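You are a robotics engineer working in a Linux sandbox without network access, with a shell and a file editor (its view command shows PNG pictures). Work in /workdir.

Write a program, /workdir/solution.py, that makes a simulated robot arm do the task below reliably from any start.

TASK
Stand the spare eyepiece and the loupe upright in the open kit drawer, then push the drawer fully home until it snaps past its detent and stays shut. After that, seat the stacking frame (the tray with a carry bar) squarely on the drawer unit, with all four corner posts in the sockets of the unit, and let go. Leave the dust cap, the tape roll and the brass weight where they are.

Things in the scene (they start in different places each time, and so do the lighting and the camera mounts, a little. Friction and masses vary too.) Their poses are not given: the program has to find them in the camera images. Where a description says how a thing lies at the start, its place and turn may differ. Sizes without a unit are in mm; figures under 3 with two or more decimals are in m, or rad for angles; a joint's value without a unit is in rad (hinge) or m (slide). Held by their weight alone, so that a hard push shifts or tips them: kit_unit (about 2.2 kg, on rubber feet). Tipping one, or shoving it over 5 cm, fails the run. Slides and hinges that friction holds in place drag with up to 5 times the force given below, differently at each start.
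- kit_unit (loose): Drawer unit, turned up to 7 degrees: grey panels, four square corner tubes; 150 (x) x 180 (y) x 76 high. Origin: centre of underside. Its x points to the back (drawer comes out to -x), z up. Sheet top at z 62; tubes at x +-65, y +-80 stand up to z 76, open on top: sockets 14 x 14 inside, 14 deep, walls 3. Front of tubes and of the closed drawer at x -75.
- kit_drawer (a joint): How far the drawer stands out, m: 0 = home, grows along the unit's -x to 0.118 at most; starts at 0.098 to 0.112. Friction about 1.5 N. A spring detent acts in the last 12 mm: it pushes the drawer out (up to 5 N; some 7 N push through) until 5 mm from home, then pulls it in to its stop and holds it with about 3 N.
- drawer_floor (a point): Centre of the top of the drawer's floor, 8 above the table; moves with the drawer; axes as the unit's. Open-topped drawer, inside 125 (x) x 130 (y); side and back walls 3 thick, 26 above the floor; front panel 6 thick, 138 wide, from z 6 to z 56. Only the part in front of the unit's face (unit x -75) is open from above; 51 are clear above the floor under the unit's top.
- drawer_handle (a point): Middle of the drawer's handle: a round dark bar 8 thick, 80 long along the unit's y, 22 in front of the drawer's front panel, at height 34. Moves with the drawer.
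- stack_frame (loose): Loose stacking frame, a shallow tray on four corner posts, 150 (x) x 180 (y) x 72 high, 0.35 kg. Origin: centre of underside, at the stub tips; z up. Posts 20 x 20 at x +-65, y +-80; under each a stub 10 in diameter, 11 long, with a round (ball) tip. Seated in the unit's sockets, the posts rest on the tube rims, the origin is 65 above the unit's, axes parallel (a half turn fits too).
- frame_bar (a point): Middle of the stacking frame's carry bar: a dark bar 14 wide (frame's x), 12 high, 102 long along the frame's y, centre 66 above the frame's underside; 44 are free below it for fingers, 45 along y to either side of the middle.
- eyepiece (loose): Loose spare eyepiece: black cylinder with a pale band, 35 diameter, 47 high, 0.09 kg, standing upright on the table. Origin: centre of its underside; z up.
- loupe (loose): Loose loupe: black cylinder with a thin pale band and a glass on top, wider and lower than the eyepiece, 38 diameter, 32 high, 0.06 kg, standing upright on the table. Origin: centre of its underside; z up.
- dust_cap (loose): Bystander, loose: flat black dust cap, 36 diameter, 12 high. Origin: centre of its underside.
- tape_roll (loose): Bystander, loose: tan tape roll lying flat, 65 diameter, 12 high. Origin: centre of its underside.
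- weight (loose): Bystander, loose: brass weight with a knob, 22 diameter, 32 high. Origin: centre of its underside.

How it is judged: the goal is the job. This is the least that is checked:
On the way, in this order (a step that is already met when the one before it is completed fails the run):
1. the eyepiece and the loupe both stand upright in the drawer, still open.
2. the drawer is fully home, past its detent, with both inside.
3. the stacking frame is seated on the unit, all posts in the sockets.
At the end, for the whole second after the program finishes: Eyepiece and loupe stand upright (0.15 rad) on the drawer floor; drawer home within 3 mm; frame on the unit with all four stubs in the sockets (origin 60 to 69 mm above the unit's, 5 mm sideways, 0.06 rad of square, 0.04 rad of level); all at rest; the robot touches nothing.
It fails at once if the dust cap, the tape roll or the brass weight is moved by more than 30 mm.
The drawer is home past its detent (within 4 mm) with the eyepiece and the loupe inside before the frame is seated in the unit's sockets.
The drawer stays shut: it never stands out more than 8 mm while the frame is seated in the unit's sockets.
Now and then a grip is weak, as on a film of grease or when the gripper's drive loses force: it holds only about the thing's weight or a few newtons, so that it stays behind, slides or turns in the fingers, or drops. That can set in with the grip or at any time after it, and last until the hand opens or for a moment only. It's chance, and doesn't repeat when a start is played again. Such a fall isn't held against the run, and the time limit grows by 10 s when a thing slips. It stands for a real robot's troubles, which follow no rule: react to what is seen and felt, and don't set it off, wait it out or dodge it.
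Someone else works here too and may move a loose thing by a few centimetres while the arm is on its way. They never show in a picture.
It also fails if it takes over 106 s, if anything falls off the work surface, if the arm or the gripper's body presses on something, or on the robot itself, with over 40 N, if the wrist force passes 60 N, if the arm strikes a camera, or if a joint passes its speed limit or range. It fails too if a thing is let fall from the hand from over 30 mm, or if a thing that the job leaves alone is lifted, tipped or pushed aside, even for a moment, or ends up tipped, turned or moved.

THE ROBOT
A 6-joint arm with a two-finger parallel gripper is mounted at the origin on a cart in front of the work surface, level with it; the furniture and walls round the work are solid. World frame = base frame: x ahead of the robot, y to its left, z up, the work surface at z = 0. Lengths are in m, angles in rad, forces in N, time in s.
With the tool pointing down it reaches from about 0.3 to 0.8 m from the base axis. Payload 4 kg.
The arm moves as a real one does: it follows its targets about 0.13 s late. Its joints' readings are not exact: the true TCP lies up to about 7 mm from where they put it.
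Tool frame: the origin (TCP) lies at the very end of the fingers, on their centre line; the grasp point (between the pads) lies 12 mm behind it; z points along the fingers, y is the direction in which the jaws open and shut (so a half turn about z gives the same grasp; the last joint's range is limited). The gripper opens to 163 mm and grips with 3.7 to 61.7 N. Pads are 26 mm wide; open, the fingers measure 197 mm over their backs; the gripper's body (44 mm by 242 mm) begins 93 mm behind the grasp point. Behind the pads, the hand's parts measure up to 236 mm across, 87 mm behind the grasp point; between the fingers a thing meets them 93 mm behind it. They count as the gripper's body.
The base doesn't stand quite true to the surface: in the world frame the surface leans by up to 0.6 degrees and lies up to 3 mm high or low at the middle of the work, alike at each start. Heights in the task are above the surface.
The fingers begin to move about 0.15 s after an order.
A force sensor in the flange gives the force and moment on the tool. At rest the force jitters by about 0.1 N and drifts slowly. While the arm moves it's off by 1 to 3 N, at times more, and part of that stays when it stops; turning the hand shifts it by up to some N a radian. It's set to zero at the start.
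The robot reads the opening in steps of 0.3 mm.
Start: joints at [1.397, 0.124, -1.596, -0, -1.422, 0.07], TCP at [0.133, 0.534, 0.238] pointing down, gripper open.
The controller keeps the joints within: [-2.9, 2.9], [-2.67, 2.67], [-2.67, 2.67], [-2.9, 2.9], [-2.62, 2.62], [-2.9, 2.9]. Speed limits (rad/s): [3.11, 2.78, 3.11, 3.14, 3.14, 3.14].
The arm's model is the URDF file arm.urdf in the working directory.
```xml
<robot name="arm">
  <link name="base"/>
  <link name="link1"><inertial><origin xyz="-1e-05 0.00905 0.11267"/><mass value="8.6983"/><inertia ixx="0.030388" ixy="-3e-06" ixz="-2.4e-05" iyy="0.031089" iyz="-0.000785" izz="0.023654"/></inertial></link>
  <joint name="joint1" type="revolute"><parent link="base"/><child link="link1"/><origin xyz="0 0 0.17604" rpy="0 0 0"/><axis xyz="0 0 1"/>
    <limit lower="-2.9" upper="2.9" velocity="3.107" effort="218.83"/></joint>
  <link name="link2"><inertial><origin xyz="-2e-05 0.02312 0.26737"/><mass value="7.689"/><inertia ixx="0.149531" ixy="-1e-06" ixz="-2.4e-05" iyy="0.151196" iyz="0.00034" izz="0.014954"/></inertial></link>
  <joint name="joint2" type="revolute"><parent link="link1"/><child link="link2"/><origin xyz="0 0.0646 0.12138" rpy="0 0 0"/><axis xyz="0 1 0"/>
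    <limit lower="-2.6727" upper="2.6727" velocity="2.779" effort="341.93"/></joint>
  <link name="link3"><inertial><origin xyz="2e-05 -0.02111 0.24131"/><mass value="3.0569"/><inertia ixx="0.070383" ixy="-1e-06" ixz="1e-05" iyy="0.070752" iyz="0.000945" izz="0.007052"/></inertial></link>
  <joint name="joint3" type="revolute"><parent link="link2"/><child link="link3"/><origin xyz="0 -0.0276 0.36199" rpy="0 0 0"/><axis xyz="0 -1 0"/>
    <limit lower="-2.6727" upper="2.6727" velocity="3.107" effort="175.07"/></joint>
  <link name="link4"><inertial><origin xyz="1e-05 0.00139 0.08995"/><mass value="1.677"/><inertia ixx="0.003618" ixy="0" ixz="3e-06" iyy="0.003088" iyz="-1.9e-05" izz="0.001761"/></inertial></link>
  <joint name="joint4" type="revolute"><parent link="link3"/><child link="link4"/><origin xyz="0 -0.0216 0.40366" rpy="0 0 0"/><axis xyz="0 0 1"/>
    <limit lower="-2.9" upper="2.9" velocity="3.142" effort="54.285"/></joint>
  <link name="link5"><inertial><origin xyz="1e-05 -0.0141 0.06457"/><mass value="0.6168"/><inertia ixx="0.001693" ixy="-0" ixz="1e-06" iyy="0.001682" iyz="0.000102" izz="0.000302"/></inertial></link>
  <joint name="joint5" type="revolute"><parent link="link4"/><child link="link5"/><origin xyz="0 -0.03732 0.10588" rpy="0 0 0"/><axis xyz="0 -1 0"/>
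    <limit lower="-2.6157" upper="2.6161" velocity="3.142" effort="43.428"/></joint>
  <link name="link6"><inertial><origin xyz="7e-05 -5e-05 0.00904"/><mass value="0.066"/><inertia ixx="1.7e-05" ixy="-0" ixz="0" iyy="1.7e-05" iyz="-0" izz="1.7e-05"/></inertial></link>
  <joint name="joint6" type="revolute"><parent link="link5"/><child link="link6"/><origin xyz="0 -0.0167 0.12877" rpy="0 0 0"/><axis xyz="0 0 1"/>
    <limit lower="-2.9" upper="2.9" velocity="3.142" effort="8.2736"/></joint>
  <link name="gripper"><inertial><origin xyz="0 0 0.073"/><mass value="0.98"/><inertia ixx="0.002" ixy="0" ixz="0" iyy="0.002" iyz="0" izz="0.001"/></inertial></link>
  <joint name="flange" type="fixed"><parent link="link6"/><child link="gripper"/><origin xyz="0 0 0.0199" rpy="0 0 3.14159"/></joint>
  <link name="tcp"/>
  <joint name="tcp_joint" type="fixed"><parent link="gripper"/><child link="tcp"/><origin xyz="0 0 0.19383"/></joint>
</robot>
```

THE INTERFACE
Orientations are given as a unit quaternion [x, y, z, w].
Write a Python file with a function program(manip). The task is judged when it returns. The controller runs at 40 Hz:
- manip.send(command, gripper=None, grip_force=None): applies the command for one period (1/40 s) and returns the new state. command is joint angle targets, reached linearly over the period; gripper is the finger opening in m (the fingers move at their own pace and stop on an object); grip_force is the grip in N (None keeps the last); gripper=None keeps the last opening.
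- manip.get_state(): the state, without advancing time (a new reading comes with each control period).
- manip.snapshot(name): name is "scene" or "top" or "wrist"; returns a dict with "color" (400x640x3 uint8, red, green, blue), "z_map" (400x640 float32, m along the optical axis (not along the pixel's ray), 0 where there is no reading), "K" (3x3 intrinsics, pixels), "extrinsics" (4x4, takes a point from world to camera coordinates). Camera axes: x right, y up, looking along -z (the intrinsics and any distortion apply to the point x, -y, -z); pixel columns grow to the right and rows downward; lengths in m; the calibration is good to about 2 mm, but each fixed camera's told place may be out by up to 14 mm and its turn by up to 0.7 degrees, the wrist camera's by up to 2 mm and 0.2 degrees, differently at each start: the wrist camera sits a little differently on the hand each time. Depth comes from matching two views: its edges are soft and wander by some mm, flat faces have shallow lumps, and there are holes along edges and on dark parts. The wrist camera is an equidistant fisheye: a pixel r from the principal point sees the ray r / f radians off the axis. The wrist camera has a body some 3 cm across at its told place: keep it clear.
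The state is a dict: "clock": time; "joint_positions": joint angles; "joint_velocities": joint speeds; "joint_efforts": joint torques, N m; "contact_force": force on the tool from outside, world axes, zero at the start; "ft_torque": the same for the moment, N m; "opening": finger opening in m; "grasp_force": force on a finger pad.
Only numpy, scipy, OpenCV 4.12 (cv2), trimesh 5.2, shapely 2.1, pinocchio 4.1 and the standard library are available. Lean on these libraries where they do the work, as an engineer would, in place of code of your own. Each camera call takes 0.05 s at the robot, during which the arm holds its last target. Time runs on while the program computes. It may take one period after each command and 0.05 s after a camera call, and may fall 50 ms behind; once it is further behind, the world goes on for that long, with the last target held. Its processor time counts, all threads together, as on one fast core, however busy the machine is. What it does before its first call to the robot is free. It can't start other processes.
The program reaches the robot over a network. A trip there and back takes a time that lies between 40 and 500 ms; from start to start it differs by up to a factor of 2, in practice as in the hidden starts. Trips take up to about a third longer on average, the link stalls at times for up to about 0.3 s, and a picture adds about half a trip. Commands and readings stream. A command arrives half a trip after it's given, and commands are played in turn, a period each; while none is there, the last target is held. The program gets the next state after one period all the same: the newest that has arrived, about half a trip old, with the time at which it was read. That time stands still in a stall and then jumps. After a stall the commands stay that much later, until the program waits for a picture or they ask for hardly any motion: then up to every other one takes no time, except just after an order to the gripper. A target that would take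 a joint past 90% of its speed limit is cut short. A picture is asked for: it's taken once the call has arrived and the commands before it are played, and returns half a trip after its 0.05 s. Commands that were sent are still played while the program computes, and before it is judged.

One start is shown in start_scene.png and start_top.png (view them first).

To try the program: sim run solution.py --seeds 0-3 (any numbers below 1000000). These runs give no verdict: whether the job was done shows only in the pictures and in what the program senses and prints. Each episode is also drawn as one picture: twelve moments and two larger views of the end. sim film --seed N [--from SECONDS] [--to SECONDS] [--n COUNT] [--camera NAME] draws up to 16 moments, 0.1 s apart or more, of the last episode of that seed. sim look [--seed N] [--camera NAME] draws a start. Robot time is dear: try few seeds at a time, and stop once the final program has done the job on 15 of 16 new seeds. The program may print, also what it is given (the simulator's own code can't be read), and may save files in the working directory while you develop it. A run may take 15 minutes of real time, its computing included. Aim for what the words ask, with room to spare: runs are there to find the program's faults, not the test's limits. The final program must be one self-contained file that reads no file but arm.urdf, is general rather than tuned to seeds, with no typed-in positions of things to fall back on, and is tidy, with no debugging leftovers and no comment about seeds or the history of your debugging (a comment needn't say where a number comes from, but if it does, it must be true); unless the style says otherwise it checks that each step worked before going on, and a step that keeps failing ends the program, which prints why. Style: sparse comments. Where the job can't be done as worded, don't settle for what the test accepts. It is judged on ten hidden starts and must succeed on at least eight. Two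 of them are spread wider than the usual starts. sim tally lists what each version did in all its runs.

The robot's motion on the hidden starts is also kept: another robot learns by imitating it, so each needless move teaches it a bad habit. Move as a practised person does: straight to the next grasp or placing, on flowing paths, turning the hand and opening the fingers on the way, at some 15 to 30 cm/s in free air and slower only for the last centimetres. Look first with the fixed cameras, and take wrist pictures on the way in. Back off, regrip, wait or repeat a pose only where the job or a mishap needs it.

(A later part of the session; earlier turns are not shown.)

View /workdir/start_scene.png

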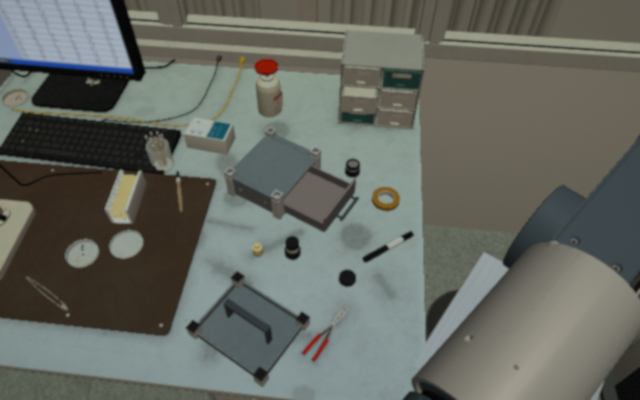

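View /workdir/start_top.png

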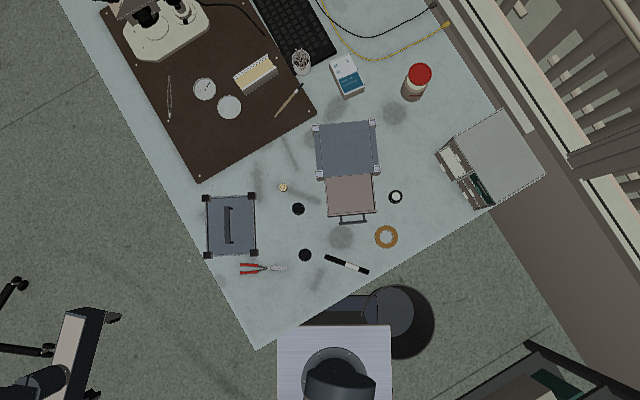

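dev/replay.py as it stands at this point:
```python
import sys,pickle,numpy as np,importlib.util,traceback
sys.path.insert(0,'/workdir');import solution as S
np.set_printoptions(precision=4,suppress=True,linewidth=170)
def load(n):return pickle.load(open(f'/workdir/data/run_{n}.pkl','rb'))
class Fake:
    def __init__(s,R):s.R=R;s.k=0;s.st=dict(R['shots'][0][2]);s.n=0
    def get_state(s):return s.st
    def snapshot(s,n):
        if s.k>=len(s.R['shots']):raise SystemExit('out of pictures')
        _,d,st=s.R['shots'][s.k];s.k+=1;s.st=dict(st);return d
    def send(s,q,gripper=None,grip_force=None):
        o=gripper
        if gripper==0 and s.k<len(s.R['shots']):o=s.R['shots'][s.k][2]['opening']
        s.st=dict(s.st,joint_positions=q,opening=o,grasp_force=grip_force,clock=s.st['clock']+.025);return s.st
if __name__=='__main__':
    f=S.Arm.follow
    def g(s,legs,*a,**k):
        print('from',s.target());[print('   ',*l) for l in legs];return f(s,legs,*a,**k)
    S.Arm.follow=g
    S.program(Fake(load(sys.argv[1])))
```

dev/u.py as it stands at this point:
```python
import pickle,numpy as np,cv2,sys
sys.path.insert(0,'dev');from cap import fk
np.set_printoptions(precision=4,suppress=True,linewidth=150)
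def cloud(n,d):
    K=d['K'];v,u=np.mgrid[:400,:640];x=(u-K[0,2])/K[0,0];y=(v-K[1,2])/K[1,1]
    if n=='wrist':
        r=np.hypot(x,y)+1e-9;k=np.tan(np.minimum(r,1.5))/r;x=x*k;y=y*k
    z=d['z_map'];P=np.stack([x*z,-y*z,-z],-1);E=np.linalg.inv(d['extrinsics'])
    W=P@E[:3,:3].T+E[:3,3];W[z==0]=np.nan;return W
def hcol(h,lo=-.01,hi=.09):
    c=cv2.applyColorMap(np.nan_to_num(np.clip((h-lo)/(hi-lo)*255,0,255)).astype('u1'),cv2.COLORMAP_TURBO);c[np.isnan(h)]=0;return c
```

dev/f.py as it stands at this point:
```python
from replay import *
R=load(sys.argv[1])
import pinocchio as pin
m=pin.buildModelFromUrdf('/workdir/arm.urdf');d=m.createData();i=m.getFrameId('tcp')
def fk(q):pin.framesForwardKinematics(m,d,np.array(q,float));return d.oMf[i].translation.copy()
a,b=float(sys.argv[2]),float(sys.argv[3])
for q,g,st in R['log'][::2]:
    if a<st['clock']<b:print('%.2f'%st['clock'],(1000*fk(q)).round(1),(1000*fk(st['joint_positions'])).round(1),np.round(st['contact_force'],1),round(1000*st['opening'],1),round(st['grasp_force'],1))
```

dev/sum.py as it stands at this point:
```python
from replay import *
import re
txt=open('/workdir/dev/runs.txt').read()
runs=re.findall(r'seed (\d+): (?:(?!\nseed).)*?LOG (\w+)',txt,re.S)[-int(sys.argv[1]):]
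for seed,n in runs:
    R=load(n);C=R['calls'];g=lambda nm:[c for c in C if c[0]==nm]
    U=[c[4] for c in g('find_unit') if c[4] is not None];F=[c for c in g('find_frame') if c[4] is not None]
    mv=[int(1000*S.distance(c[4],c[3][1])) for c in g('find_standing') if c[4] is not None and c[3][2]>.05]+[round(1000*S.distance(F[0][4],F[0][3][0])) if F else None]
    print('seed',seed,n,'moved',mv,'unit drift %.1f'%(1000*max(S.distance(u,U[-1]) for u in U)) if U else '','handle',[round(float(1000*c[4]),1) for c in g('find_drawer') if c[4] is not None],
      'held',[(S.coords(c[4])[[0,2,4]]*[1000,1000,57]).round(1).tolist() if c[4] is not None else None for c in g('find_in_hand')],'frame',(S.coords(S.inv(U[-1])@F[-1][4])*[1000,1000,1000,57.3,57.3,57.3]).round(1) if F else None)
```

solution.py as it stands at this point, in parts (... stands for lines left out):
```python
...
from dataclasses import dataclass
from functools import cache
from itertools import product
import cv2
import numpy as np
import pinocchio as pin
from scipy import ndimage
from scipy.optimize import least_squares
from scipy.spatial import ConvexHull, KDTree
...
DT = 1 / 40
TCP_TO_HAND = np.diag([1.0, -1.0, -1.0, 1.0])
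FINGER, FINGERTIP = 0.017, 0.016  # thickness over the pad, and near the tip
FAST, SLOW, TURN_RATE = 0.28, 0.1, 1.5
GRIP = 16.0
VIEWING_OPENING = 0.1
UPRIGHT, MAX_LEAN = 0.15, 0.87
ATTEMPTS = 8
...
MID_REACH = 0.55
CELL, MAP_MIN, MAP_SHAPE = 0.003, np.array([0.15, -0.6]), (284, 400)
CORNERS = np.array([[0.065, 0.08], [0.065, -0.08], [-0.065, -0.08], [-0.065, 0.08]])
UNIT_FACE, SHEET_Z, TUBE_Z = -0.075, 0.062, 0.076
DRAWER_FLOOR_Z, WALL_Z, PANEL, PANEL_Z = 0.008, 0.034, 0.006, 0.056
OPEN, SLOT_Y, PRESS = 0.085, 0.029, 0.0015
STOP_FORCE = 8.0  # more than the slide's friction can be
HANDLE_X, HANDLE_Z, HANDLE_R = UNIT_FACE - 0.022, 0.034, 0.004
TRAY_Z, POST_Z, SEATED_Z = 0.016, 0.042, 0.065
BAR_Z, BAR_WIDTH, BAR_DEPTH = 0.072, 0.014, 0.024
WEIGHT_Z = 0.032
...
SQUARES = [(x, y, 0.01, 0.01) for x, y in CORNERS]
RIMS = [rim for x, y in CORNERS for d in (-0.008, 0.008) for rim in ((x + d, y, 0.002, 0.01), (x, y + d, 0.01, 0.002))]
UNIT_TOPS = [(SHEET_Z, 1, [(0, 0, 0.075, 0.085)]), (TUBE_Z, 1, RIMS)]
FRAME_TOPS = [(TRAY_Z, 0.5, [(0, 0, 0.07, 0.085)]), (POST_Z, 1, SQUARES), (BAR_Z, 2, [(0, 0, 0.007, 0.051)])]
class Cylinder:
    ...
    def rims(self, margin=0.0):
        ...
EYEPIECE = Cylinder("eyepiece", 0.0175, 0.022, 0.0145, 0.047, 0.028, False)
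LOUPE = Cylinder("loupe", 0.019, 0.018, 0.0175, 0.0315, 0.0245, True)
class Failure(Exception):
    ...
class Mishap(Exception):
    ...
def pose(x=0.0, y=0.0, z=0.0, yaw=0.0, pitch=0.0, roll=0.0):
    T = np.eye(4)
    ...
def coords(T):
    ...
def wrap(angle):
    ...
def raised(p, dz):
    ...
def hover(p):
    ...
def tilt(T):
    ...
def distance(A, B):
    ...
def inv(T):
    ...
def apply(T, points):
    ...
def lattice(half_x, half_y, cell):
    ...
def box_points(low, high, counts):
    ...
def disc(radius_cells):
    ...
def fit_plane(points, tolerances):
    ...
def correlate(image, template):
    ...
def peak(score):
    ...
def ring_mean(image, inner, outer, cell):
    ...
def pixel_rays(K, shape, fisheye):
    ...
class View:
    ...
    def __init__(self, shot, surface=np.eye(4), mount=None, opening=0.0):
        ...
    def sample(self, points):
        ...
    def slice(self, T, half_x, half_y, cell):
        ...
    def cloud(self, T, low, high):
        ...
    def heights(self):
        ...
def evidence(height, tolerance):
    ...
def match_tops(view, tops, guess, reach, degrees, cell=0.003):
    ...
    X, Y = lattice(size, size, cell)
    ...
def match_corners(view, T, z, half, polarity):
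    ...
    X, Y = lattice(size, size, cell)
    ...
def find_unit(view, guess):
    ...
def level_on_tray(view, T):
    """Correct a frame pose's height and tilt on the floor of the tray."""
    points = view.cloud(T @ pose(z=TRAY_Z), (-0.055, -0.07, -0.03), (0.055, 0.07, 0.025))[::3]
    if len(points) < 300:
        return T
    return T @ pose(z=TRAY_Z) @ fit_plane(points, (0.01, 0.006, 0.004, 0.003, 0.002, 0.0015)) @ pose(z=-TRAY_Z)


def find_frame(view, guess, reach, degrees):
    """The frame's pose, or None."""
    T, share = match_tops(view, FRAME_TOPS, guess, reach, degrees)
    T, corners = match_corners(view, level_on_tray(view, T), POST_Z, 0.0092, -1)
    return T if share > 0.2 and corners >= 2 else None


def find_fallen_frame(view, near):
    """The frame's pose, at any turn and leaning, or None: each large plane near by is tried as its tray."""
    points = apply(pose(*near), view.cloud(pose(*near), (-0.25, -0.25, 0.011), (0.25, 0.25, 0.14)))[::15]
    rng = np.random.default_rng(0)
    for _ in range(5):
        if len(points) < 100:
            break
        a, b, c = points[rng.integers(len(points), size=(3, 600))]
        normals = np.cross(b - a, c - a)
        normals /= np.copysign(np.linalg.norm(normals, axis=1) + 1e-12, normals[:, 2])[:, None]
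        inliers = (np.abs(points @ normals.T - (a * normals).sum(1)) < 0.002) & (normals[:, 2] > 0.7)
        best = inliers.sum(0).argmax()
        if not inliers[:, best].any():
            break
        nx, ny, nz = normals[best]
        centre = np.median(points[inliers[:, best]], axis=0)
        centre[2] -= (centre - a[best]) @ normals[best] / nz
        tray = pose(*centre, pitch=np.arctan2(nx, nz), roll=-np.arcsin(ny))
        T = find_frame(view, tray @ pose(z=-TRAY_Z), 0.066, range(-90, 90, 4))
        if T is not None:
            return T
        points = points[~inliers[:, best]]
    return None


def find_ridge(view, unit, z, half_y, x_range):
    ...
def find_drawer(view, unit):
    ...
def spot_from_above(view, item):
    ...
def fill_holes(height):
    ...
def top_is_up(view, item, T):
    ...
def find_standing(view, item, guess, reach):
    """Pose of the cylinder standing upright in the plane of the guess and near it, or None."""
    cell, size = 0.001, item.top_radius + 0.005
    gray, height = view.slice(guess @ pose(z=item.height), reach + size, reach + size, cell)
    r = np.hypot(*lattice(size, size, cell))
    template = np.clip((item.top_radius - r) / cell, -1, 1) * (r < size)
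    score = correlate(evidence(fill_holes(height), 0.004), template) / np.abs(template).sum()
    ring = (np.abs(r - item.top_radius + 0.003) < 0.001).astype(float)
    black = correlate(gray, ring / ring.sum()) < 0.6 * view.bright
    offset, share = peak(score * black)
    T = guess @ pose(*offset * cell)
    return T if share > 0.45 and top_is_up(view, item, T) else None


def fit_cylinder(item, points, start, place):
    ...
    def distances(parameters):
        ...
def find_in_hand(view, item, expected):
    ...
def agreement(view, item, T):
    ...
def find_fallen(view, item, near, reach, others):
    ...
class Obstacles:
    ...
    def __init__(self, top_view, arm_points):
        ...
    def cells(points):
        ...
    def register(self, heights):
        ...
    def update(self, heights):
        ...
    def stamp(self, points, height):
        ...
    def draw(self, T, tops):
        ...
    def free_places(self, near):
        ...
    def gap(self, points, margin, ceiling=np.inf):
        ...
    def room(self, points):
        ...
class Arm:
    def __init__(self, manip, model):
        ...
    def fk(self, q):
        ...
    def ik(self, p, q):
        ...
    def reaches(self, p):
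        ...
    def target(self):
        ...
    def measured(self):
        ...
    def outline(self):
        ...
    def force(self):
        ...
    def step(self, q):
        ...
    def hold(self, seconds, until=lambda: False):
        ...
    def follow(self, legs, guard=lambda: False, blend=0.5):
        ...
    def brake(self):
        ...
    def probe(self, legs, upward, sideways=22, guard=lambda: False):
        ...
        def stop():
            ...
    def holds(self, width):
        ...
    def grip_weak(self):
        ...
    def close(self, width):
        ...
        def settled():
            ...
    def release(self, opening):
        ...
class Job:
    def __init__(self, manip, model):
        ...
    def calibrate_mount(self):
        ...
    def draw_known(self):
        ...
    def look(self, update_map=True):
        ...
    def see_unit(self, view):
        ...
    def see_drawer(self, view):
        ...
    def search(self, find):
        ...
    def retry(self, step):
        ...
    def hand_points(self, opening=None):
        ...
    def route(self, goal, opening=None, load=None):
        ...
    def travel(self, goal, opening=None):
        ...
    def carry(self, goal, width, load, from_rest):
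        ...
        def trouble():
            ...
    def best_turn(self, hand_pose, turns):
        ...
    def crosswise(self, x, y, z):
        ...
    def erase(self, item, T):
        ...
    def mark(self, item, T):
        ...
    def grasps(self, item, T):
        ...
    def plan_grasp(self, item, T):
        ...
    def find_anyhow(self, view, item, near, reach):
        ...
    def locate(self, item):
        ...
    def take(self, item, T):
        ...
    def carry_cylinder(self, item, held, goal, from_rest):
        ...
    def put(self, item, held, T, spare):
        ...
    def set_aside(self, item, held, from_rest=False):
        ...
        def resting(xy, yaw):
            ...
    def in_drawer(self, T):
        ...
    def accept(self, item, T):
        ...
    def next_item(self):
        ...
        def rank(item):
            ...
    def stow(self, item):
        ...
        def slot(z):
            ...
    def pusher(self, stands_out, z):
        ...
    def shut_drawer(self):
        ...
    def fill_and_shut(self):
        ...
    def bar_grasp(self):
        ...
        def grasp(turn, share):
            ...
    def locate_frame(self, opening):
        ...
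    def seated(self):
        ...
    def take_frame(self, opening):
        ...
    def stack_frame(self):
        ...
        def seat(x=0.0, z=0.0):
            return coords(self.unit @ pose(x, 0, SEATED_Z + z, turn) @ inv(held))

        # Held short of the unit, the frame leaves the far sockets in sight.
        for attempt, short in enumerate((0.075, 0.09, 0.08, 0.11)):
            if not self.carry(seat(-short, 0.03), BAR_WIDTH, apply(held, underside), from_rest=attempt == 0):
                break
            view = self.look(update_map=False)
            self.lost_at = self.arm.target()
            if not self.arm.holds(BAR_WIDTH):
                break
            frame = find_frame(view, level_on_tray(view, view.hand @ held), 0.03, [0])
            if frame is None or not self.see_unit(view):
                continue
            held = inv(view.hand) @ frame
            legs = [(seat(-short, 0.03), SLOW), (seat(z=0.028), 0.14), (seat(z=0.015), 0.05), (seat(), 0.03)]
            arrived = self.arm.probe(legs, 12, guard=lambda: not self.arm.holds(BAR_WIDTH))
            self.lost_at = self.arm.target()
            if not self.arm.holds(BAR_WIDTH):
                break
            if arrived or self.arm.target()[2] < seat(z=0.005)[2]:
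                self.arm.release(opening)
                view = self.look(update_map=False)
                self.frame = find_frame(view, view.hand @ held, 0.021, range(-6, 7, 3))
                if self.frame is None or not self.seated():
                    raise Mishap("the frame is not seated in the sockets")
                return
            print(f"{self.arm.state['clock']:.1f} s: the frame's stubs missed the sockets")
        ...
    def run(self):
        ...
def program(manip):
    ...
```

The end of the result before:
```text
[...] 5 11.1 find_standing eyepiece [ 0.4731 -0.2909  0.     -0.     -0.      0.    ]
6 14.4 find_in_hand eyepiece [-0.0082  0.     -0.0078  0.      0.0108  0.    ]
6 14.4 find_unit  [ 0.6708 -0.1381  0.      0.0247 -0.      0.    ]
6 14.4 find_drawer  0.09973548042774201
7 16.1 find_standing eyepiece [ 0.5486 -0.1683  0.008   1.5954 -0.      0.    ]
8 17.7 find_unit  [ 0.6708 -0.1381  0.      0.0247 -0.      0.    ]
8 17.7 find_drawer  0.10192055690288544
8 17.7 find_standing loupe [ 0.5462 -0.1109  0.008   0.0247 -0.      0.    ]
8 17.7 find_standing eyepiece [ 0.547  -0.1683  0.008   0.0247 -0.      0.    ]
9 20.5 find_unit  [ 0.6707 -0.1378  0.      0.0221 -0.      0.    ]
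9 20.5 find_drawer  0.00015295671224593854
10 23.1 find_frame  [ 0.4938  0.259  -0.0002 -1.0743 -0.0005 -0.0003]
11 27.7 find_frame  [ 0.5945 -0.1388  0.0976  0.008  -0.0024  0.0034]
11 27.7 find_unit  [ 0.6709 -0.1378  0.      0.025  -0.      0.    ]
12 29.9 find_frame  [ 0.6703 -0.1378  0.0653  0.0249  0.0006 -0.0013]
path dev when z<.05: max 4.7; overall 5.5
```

```bash
cd /workdir/dev && cat > u.py <<'E'
from replay import *
import cv2,glob,re
rng=np.random.default_rng(0)
mc=S.match_corners;N=[]
def m(*a):
    r=mc(*a);N.append(r[1]);return r
S.match_corners=m
txt=open('/workdir/dev/runs.txt').read()
runs=re.findall(r'seed (\d+): (?:(?!\nseed).)*?LOG (\w+)',txt,re.S)
for seed,id in runs[-24:]:
    R=load(id);C=R['calls']
    for a,b in zip(C,C[1:]):
        if a[0]=='find_frame' and b[0]=='find_unit' and a[1]==b[1] and a[4] is not None and b[4] is not None and a[4][2,3]>.08:
            n,d,st=R['shots'][a[1]];F=[];U=[];nf=[];nu=[]
            for k in range(14):
                e=dict(d,color=np.clip(d['color']+rng.normal(0,3*(k>0),d['color'].shape[:2])[...,None],0,255).astype(np.uint8))
                v=S.View(e,a[5],R['mount'],st['opening']);j=lambda s:S.pose(*rng.normal(0,s,2)*(k>0),0,rng.normal(0,.004)*(k>0))
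                f=S.find_frame(v,a[3][0]@j(.001),.03,[0]);nf.append(N[-1]);u=S.find_unit(v,b[3][0]@j(.0015));nu.append(N[-1])
                F.append(S.coords(S.inv(a[4])@f)[[0,1,3]] if f is not None else [np.nan]*3);U.append(S.coords(S.inv(b[4])@u)[[0,1,3]] if u is not None else [np.nan]*3)
            sc=[1000,1000,100];h=S.coords(S.inv(v.hand)@a[4])
            print(seed,id,'held',(h[:3]*1000).round(1),'%.3f'%(S.wrap(2*h[3]-np.pi)/2),'| frame',np.nanmax(np.abs(F),0).__mul__(sc).round(1),''.join(map(str,nf)),'| unit',np.nanmax(np.abs(U),0).__mul__(sc).round(1),''.join(map(str,nu)))
E
python3 u.py
```

```text
6 882e0a3 held [  0.1  -0.2 -42.4] -0.001 | frame [0.1 0.1 0.1] 22222222222222 | unit [0. 0. 0.] 22222222222222
1 a7f5c03 held [ -0.2   0.2 -42.2] 0.000 | frame [0. 0. 0.] 22222222222222 | unit [0. 0. 0.] 22222222222222
7 106aff2 held [ -0.1   0.3 -46.5] 0.000 | frame [0.1 0.  0. ] 22222222222222 | unit [0. 0. 0.] 22222222222222
8 2feccc1 held [ -0.2   0.  -42. ] -0.002 | frame [0.1 0.  0.1] 22222222222222 | unit [0. 0. 0.] 22222222222222
9 6b8bd13 held [  0.   -0.1 -42.4] 0.001 | frame [0.1 0.  0. ] 22222222222222 | unit [0. 0. 0.] 22222222222222
10 9c1d02a held [  0.2   0.6 -42.2] -0.001 | frame [0. 0. 0.] 22222222222222 | unit [0. 0. 0.] 22222222222222
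11 5b108c1 held [ -0.2  -0.3 -41.8] -0.001 | frame [0. 0. 0.] 22222222222222 | unit [0. 0. 0.] 22222222222222
12 856dcd5 held [ -0.1   0.1 -42.2] 0.000 | frame [0.1 0.  0. ] 22222222222222 | unit [0. 0. 0.] 22222222222222
13 4a0f7e9 held [ -0.2  -0.2 -42.5] -0.001 | frame [0. 0. 0.] 22222222222222 | unit [0.3 0.2 0.3] 11111111111111
14 49f31db held [ -0.3   0.  -42.5] -0.001 | frame [0. 0. 0.] 22222222222222 | unit [0. 0. 0.] 22222222222222
15 4c8b330 held [ -0.5   0.1 -42.7] 0.003 | frame [0.1 0.  0.1] 22222222222222 | unit [0. 0. 0.] 22222222222222
11 c4008e7 held [ -0.1  -5.8 -41.9] -0.000 | frame [0. 0. 0.] 22222222222222 | unit [0.  0.1 0.1] 22222222222222
107 994f914 held [ -0.3  -0.3 -42.4] 0.000 | frame [0.1 0.  0. ] 22222222222222 | unit [0.  0.1 0. ] 22222222222222
114 5963924 held [ -0.    0.  -41.7] 0.001 | frame [0.1 0.1 0.1] 22222222222222 | unit [0.  0.1 0. ] 22222222222222
215 9c9b991 held [  0.3   0.  -42.1] 0.002 | frame [0.1 0.  0. ] 22222222222222 | unit [0. 0. 0.] 22222222222222
304 921f8d6 held [ -0.2   0.4 -42.4] -0.001 | frame [0.1 0.  0. ] 22222222222222 | unit [0. 0. 0.] 22222222222222
```

```bash
cd /workdir && python3 - <<'E'
import cv2,numpy as np
im=cv2.imread('pics/part_4_304.png')
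t=[im[225*(k//4)+60:225*(k//4)+155,300*(k%4)+90:300*(k%4)+215] for k in range(16)]
t=[cv2.resize(x,None,fx=3.6,fy=3.6,interpolation=cv2.INTER_CUBIC) for x in t]
cv2.imwrite('pics/m.png',np.vstack([np.hstack(t[i:i+4]) for i in(0,4,8,12)]))
E
cd dev; python3 f.py 921f8d6 27.5 30.2
```

View /workdir/pics/m.png

```text
27.69 [ 595.8 -140.1  142.5] [ 595.4 -140.1  144.1] [-0.  -0.1 -4.4] 13.7 16.0
27.74 [ 595.8 -140.   142.5] [ 595.4 -140.   144.1] [ 0.2 -0.6 -4.2] 13.7 16.0
27.78 [ 596.1 -140.   142.5] [ 595.4 -140.1  144. ] [ 0.6 -0.5 -3.9] 13.7 16.0
27.82 [ 597.  -139.9  142.4] [ 595.4 -140.1  143.8] [ 0.3 -0.1 -4. ] 13.7 16.0
27.88 [ 599.  -139.8  142.2] [ 595.5 -140.1  143.6] [ 0.8 -0.5 -4. ] 13.7 16.0
27.94 [ 602.3 -139.6  142. ] [ 595.7 -140.1  143.3] [ 1.  -0.7 -4.7] 13.7 16.0
27.99 [ 606.9 -139.3  141.7] [ 595.9 -140.1  143.1] [ 0.7 -0.6 -4.1] 13.7 16.0
28.04 [ 612.7 -139.1  141.5] [ 596.5 -140.3  142.9] [ 0.5 -0.6 -4.5] 13.7 16.0
28.09 [ 619.3 -138.9  141.2] [ 597.8 -140.4  142.7] [-0.4 -1.3 -4.5] 13.7 16.0
28.12 [ 626.2 -138.7  141. ] [ 599.3 -140.5  142.7] [-0.4 -1.4 -4.9] 13.7 16.0
28.18 [ 633.2 -138.5  140.9] [ 602.9 -140.2  142.6] [-0.3 -1.1 -4.7] 13.7 16.0
28.24 [ 640.2 -138.4  140.7] [ 609.6 -139.6  142.4] [ 0.1 -0.6 -4. ] 13.7 16.0
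28.28 [ 647.1 -138.2  140.5] [ 614.5 -139.4  142.1] [-0.  -0.7 -4.3] 13.7 16.0
28.34 [ 653.7 -138.   140.2] [ 621.8 -139.   141.6] [ 0.3 -1.2 -4.2] 13.7 16.0
28.38 [ 659.6 -137.9  139.6] [ 626.2 -138.9  141.2] [-0.7 -0.4 -4.8] 13.7 16.0
28.43 [ 664.4 -137.8  138.7] [ 634.2 -138.6  140.7] [ 0.5 -1.  -5. ] 13.7 16.0
28.49 [ 667.8 -137.7  137.3] [ 642.3 -138.5  140.2] [ 0.8 -1.1 -4.4] 13.7 16.0
28.53 [ 669.8 -137.6  135.5] [ 648.1 -138.3  139.9] [ 2.4 -1.  -4.9] 13.7 16.0
28.59 [ 670.8 -137.6  133.4] [ 655.6 -138.2  139.2] [ 0.3 -1.  -4.4] 13.7 16.0
28.63 [ 671.2 -137.6  131.1] [ 660.4 -138.1  138.5] [ 0.6 -1.1 -3.9] 13.7 16.0
28.68 [ 671.2 -137.6  128.9] [ 665.2 -138.   137.3] [-0.4 -0.6 -4.6] 13.7 16.0
28.74 [ 671.2 -137.6  126.9] [ 668.7 -138.   135.4] [ 1.4 -1.  -4.3] 13.7 16.0
28.77 [ 671.2 -137.6  125.1] [ 669.7 -138.   134.2] [ 1.  -0.1 -4.3] 13.7 16.0
28.84 [ 671.2 -137.6  123.4] [ 669.7 -137.7  131.7] [-0.1 -0.9 -5.6] 13.7 16.0
28.88 [ 671.2 -137.6  121.9] [ 670.  -137.6  130.9] [-0.6 -0.6 -5.1] 13.7 16.0
28.93 [ 671.2 -137.6  120.3] [ 671.1 -137.7  130.4] [ 1.  -0.5 -4.3] 13.7 16.0
28.98 [ 671.2 -137.6  118.8] [ 672.2 -137.8  129.5] [ 1.  -0.8 -4.1] 13.7 16.0
29.04 [ 671.2 -137.6  117.3] [ 672.3 -137.8  127.8] [ 0.9 -1.2 -4. ] 13.7 16.0
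29.08 [ 671.2 -137.6  115.9] [ 672.1 -137.8  126.2] [ 0.7 -0.5 -4.1] 13.7 16.0
29.14 [ 671.2 -137.6  114.6] [ 671.6 -137.7  123.6] [ 0.2 -1.2 -4.9] 13.7 16.0
29.18 [ 671.2 -137.6  113.5] [ 671.4 -137.6  121.8] [ 0.6 -0.9 -4.1] 13.7 16.0
29.24 [ 671.2 -137.6  112.8] [ 671.2 -137.6  119.4] [ 0.6 -0.9 -4.5] 13.7 16.0
29.29 [ 671.2 -137.6  112.3] [ 671.2 -137.6  117.6] [-0.  -1.  -4.1] 13.7 16.0
29.32 [ 671.2 -137.6  112. ] [ 671.2 -137.6  116.8] [ 0.2 -1.  -4.3] 13.7 16.0
29.39 [ 671.2 -137.6  111.9] [ 671.1 -137.6  114.7] [ 0.2 -0.5 -4.7] 13.7 16.0
29.44 [ 671.2 -137.6  111.9] [ 671.1 -137.6  113.6] [ 0.6 -0.7 -4.8] 13.7 16.0
29.48 [ 671.2 -137.6  111.9] [ 671.1 -137.6  112.9] [ 1.2 -0.7 -4.7] 13.7 16.0
29.52 [ 671.2 -137.6  111.9] [ 671.1 -137.6  112.5] [ 1.  -0.8 -4.6] 13.7 16.0
29.59 [ 671.2 -137.6  111.9] [ 671.1 -137.6  112.1] [ 1.1 -0.6 -4.5] 13.7 16.0
29.64 [ 671.2 -137.6  111.9] [ 671.2 -137.6  112.1] [ 1.3 -0.2 -4.4] 13.7 16.0
29.68 [ 671.2 -137.6  111.9] [ 671.3 -137.6  112.1] [ 1.  -0.6 -4.3] 13.7 16.0
29.96 [ 671.2 -137.6  111.9] [ 671.3 -137.7  112.2] [ 0.7 -0.1  0.1] 47.6 0.0
30.02 [ 671.2 -137.6  112. ] [ 671.3 -137.7  112.2] [ 0.7 -0.2 -0.3] 49.2 0.0
30.07 [ 671.2 -137.6  112.4] [ 671.3 -137.7  112.2] [ 0.6 -0.3 -0. ] 49.6 0.0
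30.09 [ 671.2 -137.6  113.8] [ 671.3 -137.7  112.2] [ 0.9 -0.2  0.1] 49.9 0.0
30.17 [ 671.2 -137.6  116.5] [ 671.4 -137.7  112.2] [ 0.8 -0.4  0.2] 49.9 0.0
```

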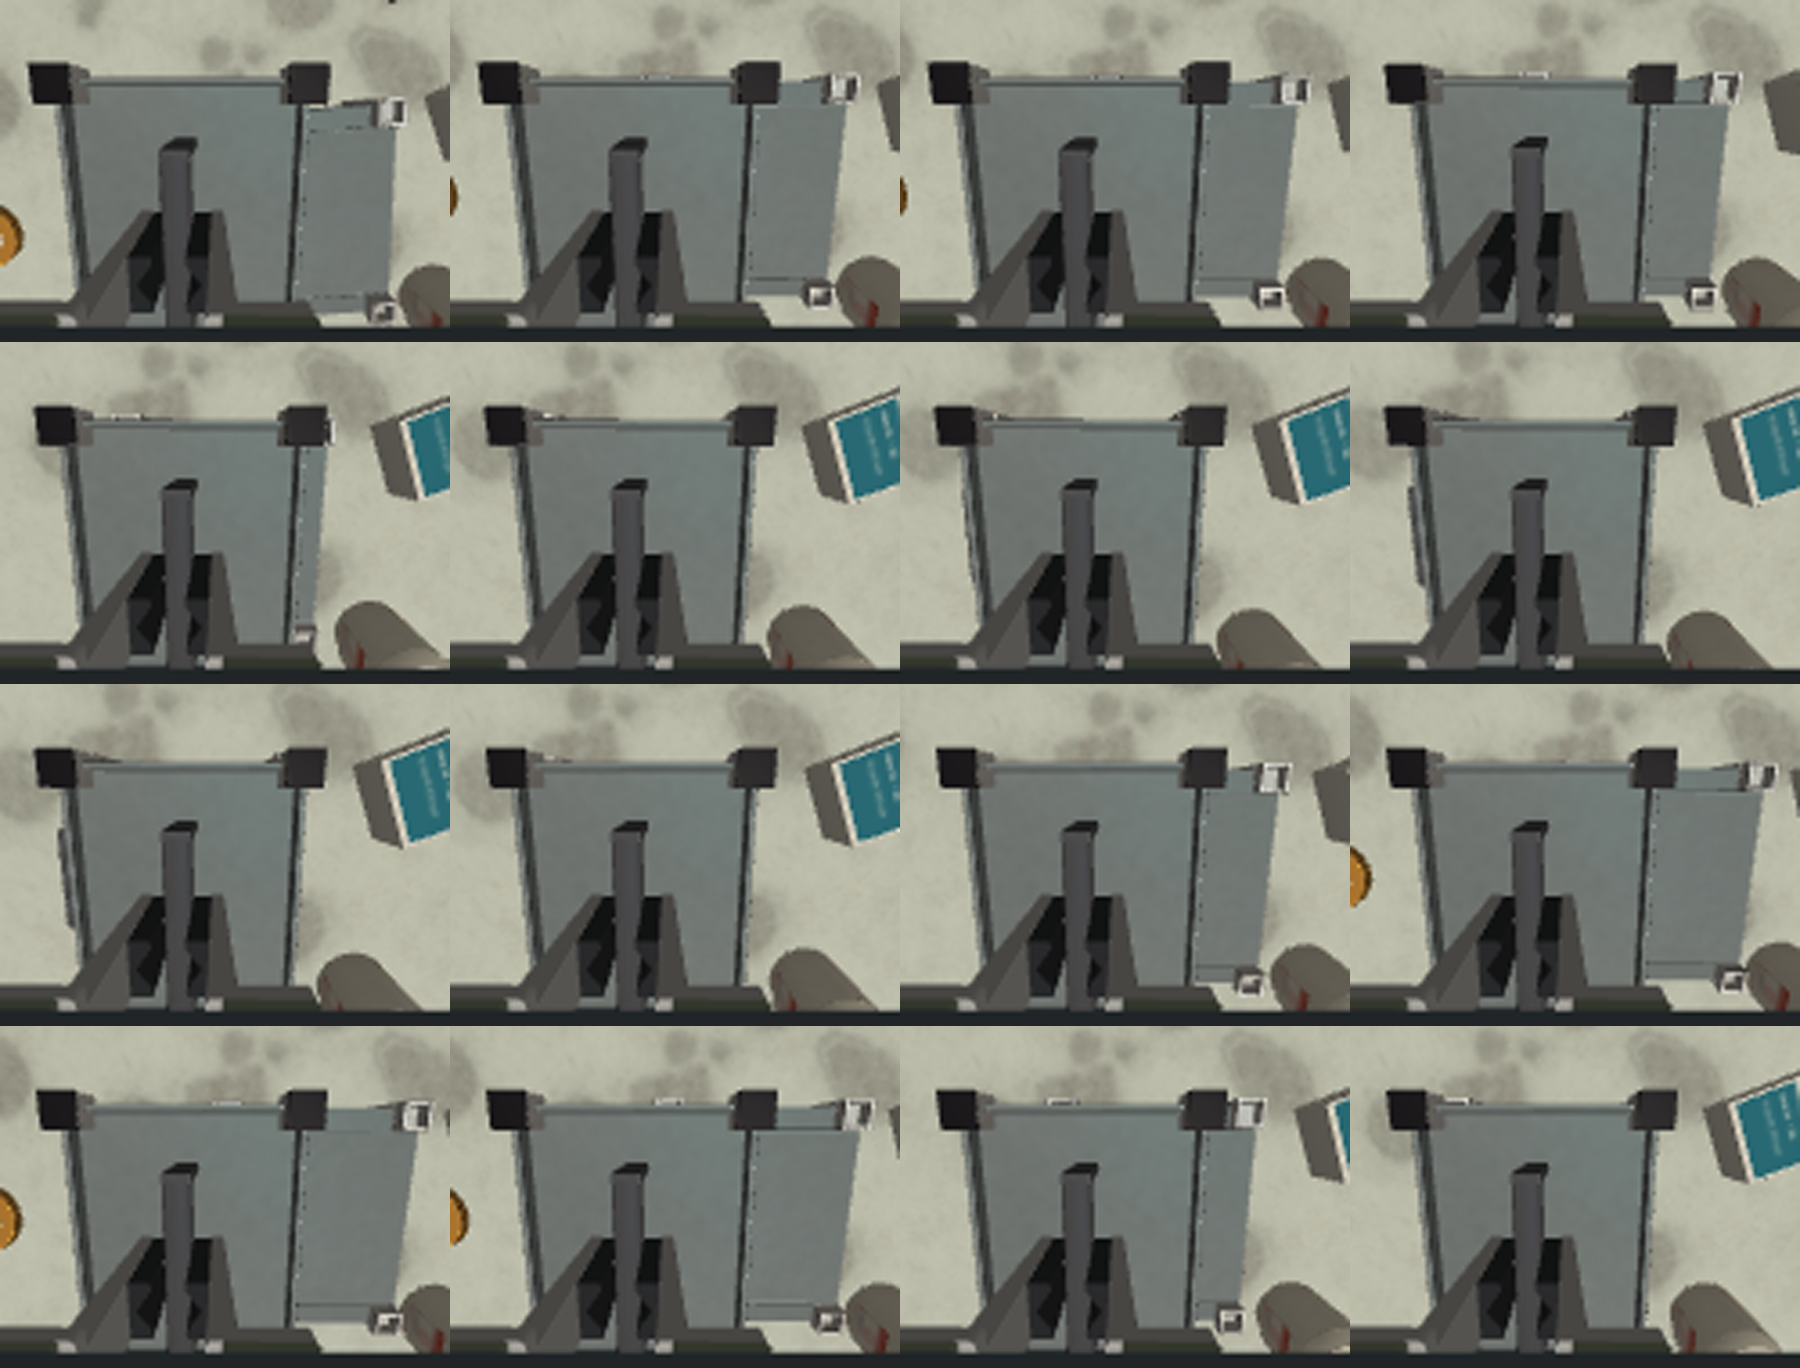

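```bash
cd /workdir && cp solution.py dev/v23.py && python3 - <<'E'
s=open('solution.py').read()
def rep(a,b):
    global s
    assert s.count(a)==1,a
    s=s.replace(a,b)
rep("""    offset, share = peak(score * black)
""","""    # Glare can turn the black top grey, so a clear outline counts by itself.
    offset, share = peak(score * (black | (score > 0.7)))
""")
rep("the frame's stubs missed the sockets","the frame touched down too high, aligning again")
open('solution.py','w').write(s)
E
diff dev/v23.py solution.py; sim run solution.py --seeds 301 | grep -v drawn; sim run solution.py --seeds 400-404 | grep -v drawn
```

```text
443c443,444
<     offset, share = peak(score * black)
---
>     # Glare can turn the black top grey, so a clear outline counts by itself.
>     offset, share = peak(score * (black | (score > 0.7)))
1237c1238
<             print(f"{self.arm.state['clock']:.1f} s: the frame's stubs missed the sockets")
---
>             print(f"{self.arm.state['clock']:.1f} s: the frame touched down too high, aligning again")
seed 301: ran (34.38 s, 0.73 s of it while the program computed)
  peaks (forces smoothed over 0.04 s; joint_speed as a share of its limit): {'wrist_N': 8.43, 'joint_speed': 0.45}; upsets: ['eyepiece was moved 23 mm at 6.7 s']
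  printed:
    Done: eyepiece and loupe stowed, drawer 0.1 mm from home, frame seated 65.2 mm up and 0.3 mm off centre.
1 run
seed 400: ran (32.26 s, 0.68 s of it while the program computed)
  peaks (forces smoothed over 0.04 s; joint_speed as a share of its limit): {'wrist_N': 9.8, 'joint_speed': 0.36}
  printed:
    Done: eyepiece and loupe stowed, drawer -0.3 mm from home, frame seated 65.1 mm up and 0.3 mm off centre.
seed 401: ran (31.2 s, 0.67 s of it while the program computed)
  peaks (forces smoothed over 0.04 s; joint_speed as a share of its limit): {'wrist_N': 8.16, 'joint_speed': 0.26}; upsets: ['eyepiece was moved 19 mm at 6.9 s']
  printed:
    Done: eyepiece and loupe stowed, drawer -0.6 mm from home, frame seated 65.0 mm up and 0.2 mm off centre.
seed 402: ran (32.17 s, 0.69 s of it while the program computed)
  peaks (forces smoothed over 0.04 s; joint_speed as a share of its limit): {'wrist_N': 12.15, 'joint_speed': 0.44}; upsets: ['eyepiece was moved 20 mm at 7.0 s']
  printed:
    Done: eyepiece and loupe stowed, drawer 0.2 mm from home, frame seated 65.5 mm up and 0.2 mm off centre.
seed 403: ran (33.13 s, 0.75 s of it while the program computed)
  peaks (forces smoothed over 0.04 s; joint_speed as a share of its limit): {'wrist_N': 21.58, 'joint_speed': 0.48}; upsets: ['eyepiece was moved 28 mm at 2.5 s']
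  printed:
    Done: eyepiece and loupe stowed, drawer 1.1 mm from home, frame seated 65.8 mm up and 0.7 mm off centre.
seed 404: ran (35.23 s, 0.99 s of it while the program computed)
  peaks (forces smoothed over 0.04 s; joint_speed as a share of its limit): {'wrist_N': 12.0, 'joint_speed': 0.59}; upsets: ['eyepiece was moved 27 mm at 3.0 s']
  printed:
    Done: eyepiece and loupe stowed, drawer 1.0 mm from home, frame seated 65.2 mm up and 1.2 mm off centre.
5 run
```

```bash
cd /workdir && sim run solution.py --seeds 405-410 | grep -v drawn
```

```text
seed 405: ran (32.02 s, 0.73 s of it while the program computed)
  peaks (forces smoothed over 0.04 s; joint_speed as a share of its limit): {'wrist_N': 10.04, 'joint_speed': 0.49}
  printed:
    Done: eyepiece and loupe stowed, drawer -0.1 mm from home, frame seated 65.4 mm up and 0.3 mm off centre.
seed 406: ran (34.45 s, 0.65 s of it while the program computed)
  peaks (forces smoothed over 0.04 s; joint_speed as a share of its limit): {'wrist_N': 12.31, 'joint_speed': 0.37}
  printed:
    Done: eyepiece and loupe stowed, drawer 1.1 mm from home, frame seated 65.6 mm up and 0.6 mm off centre.
seed 407: ran (32.82 s, 0.62 s of it while the program computed)
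  peaks (forces smoothed over 0.04 s; joint_speed as a share of its limit): {'wrist_N': 14.79, 'joint_speed': 0.58}
  printed:
    Done: eyepiece and loupe stowed, drawer 0.5 mm from home, frame seated 66.1 mm up and 0.2 mm off centre.
seed 408: ran (33.28 s, 0.82 s of it while the program computed)
  peaks (forces smoothed over 0.04 s; joint_speed as a share of its limit): {'wrist_N': 10.11, 'joint_speed': 0.48}; upsets: ['eyepiece was moved 26 mm at 6.9 s']
  printed:
    Done: eyepiece and loupe stowed, drawer 0.3 mm from home, frame seated 65.7 mm up and 0.8 mm off centre.
seed 409: ran (32.89 s, 0.68 s of it while the program computed)
  peaks (forces smoothed over 0.04 s; joint_speed as a share of its limit): {'wrist_N': 10.76, 'joint_speed': 0.55}
  printed:
    Done: eyepiece and loupe stowed, drawer 0.1 mm from home, frame seated 65.3 mm up and 0.3 mm off centre.
seed 410: ran (33.22 s, 0.67 s of it while the program computed)
  peaks (forces smoothed over 0.04 s; joint_speed as a share of its limit): {'wrist_N': 16.4, 'joint_speed': 0.43}
  printed:
    Done: eyepiece and loupe stowed, drawer 1.1 mm from home, frame seated 66.0 mm up and 0.1 mm off centre.
6 run
```

```bash
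cd /workdir && sim run solution.py --seeds 411-415; sim tally | tail -7; sim film --seed 403 --from 17 --to 22 --n 12 --camera wrist
```

```text
seed 411: ran (31.98 s, 0.67 s of it while the program computed)
  peaks (forces smoothed over 0.04 s; joint_speed as a share of its limit): {'wrist_N': 11.98, 'joint_speed': 0.48}; upsets: ['eyepiece was moved 29 mm at 2.5 s']
  printed:
    Done: eyepiece and loupe stowed, drawer 0.5 mm from home, frame seated 64.7 mm up and 0.1 mm off centre.
seed 412: ran (32.51 s, 0.68 s of it while the program computed)
  peaks (forces smoothed over 0.04 s; joint_speed as a share of its limit): {'wrist_N': 13.59, 'joint_speed': 0.36}
  printed:
    Done: eyepiece and loupe stowed, drawer -0.4 mm from home, frame seated 65.2 mm up and 0.4 mm off centre.
seed 413: ran (13.32 s, 0.55 s of it while the program computed)
  peaks (forces smoothed over 0.04 s; joint_speed as a share of its limit): {'wrist_N': 2.68, 'joint_speed': 0.33}; upsets: ['eyepiece was moved 29 mm at 10.9 s']
  printed:
    Stopped: there is no room to grasp the eyepiece
seed 414: ran (32.32 s, 0.68 s of it while the program computed)
  peaks (forces smoothed over 0.04 s; joint_speed as a share of its limit): {'wrist_N': 12.59, 'joint_speed': 0.27}
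  printed:
    Done: eyepiece and loupe stowed, drawer 0.0 mm from home, frame seated 65.4 mm up and 0.8 mm off centre.
seed 415: ran (33.97 s, 0.64 s of it while the program computed)
  peaks (forces smoothed over 0.04 s; joint_speed as a share of its limit): {'wrist_N': 10.49, 'joint_speed': 0.4}
  printed:
    6.2 s: the grip is weak, gripping again
    Done: eyepiece and loupe stowed, drawer -0.4 mm from home, frame seated 65.1 mm up and 0.8 mm off centre.
seed 411 drawn, picture: /workdir/pics/film_107_411.png
seed 412 drawn, picture: /workdir/pics/film_107_412.png
seed 413 drawn, picture: /workdir/pics/film_107_413.png
seed 414 drawn, picture: /workdir/pics/film_107_414.png
seed 415 drawn, picture: /workdir/pics/film_107_415.png
5 run
version 21, dev/logged.py: 2 runs, on seeds 107,114; peak wrist force 16 N, highest fall 0 mm, largest shift of a thing to be left alone 0 mm
version 22, solution.py: 17 runs, on seeds 114,200-215; peak wrist force 14 N, highest fall 0 mm, largest shift of a thing to be left alone 0 mm
version 23, dev/logged.py: 1 runs, on seeds 215; peak wrist force 1 N, highest fall 0 mm, largest shift of a thing to be left alone 0 mm
version 24, dev/logged.py: 2 runs, on seeds 215,304; peak wrist force 11 N, highest fall 0 mm, largest shift of a thing to be left alone 0 mm
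version 25, solution.py: 6 runs, on seeds 300-305; peak wrist force 27 N, highest fall 0 mm, largest shift of a thing to be left alone 0 mm
version 26, dev/logged.py: 1 runs, on seeds 301; peak wrist force 1 N, highest fall 0 mm, largest shift of a thing to be left alone 0 mm
version 27, solution.py as it stands: 17 runs, on seeds 301,400-415; peak wrist force 22 N, highest fall 0 mm, largest shift of a thing to be left alone 0 mm
picture: /workdir/pics/part_6_403.png
```

View /workdir/pics/film_107_413.png

View /workdir/pics/part_6_403.png

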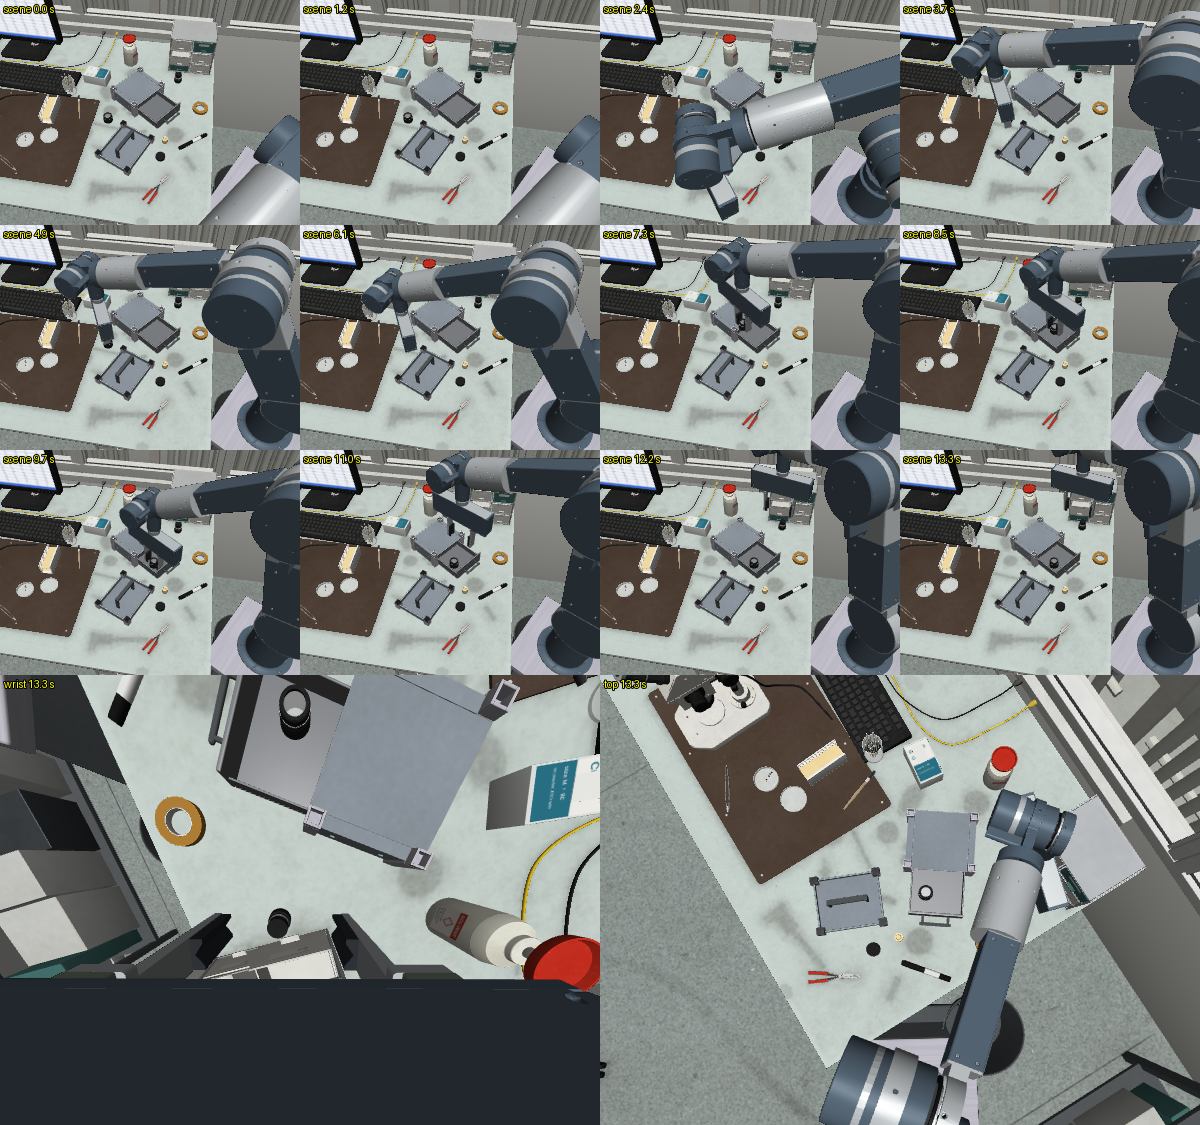

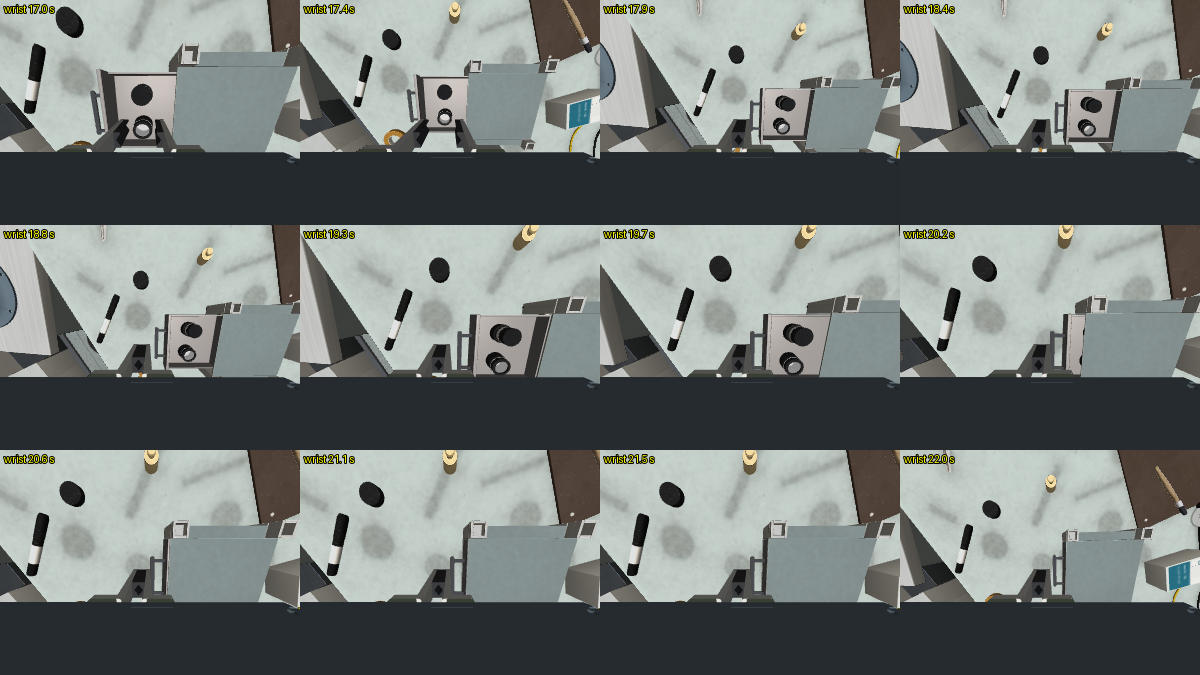

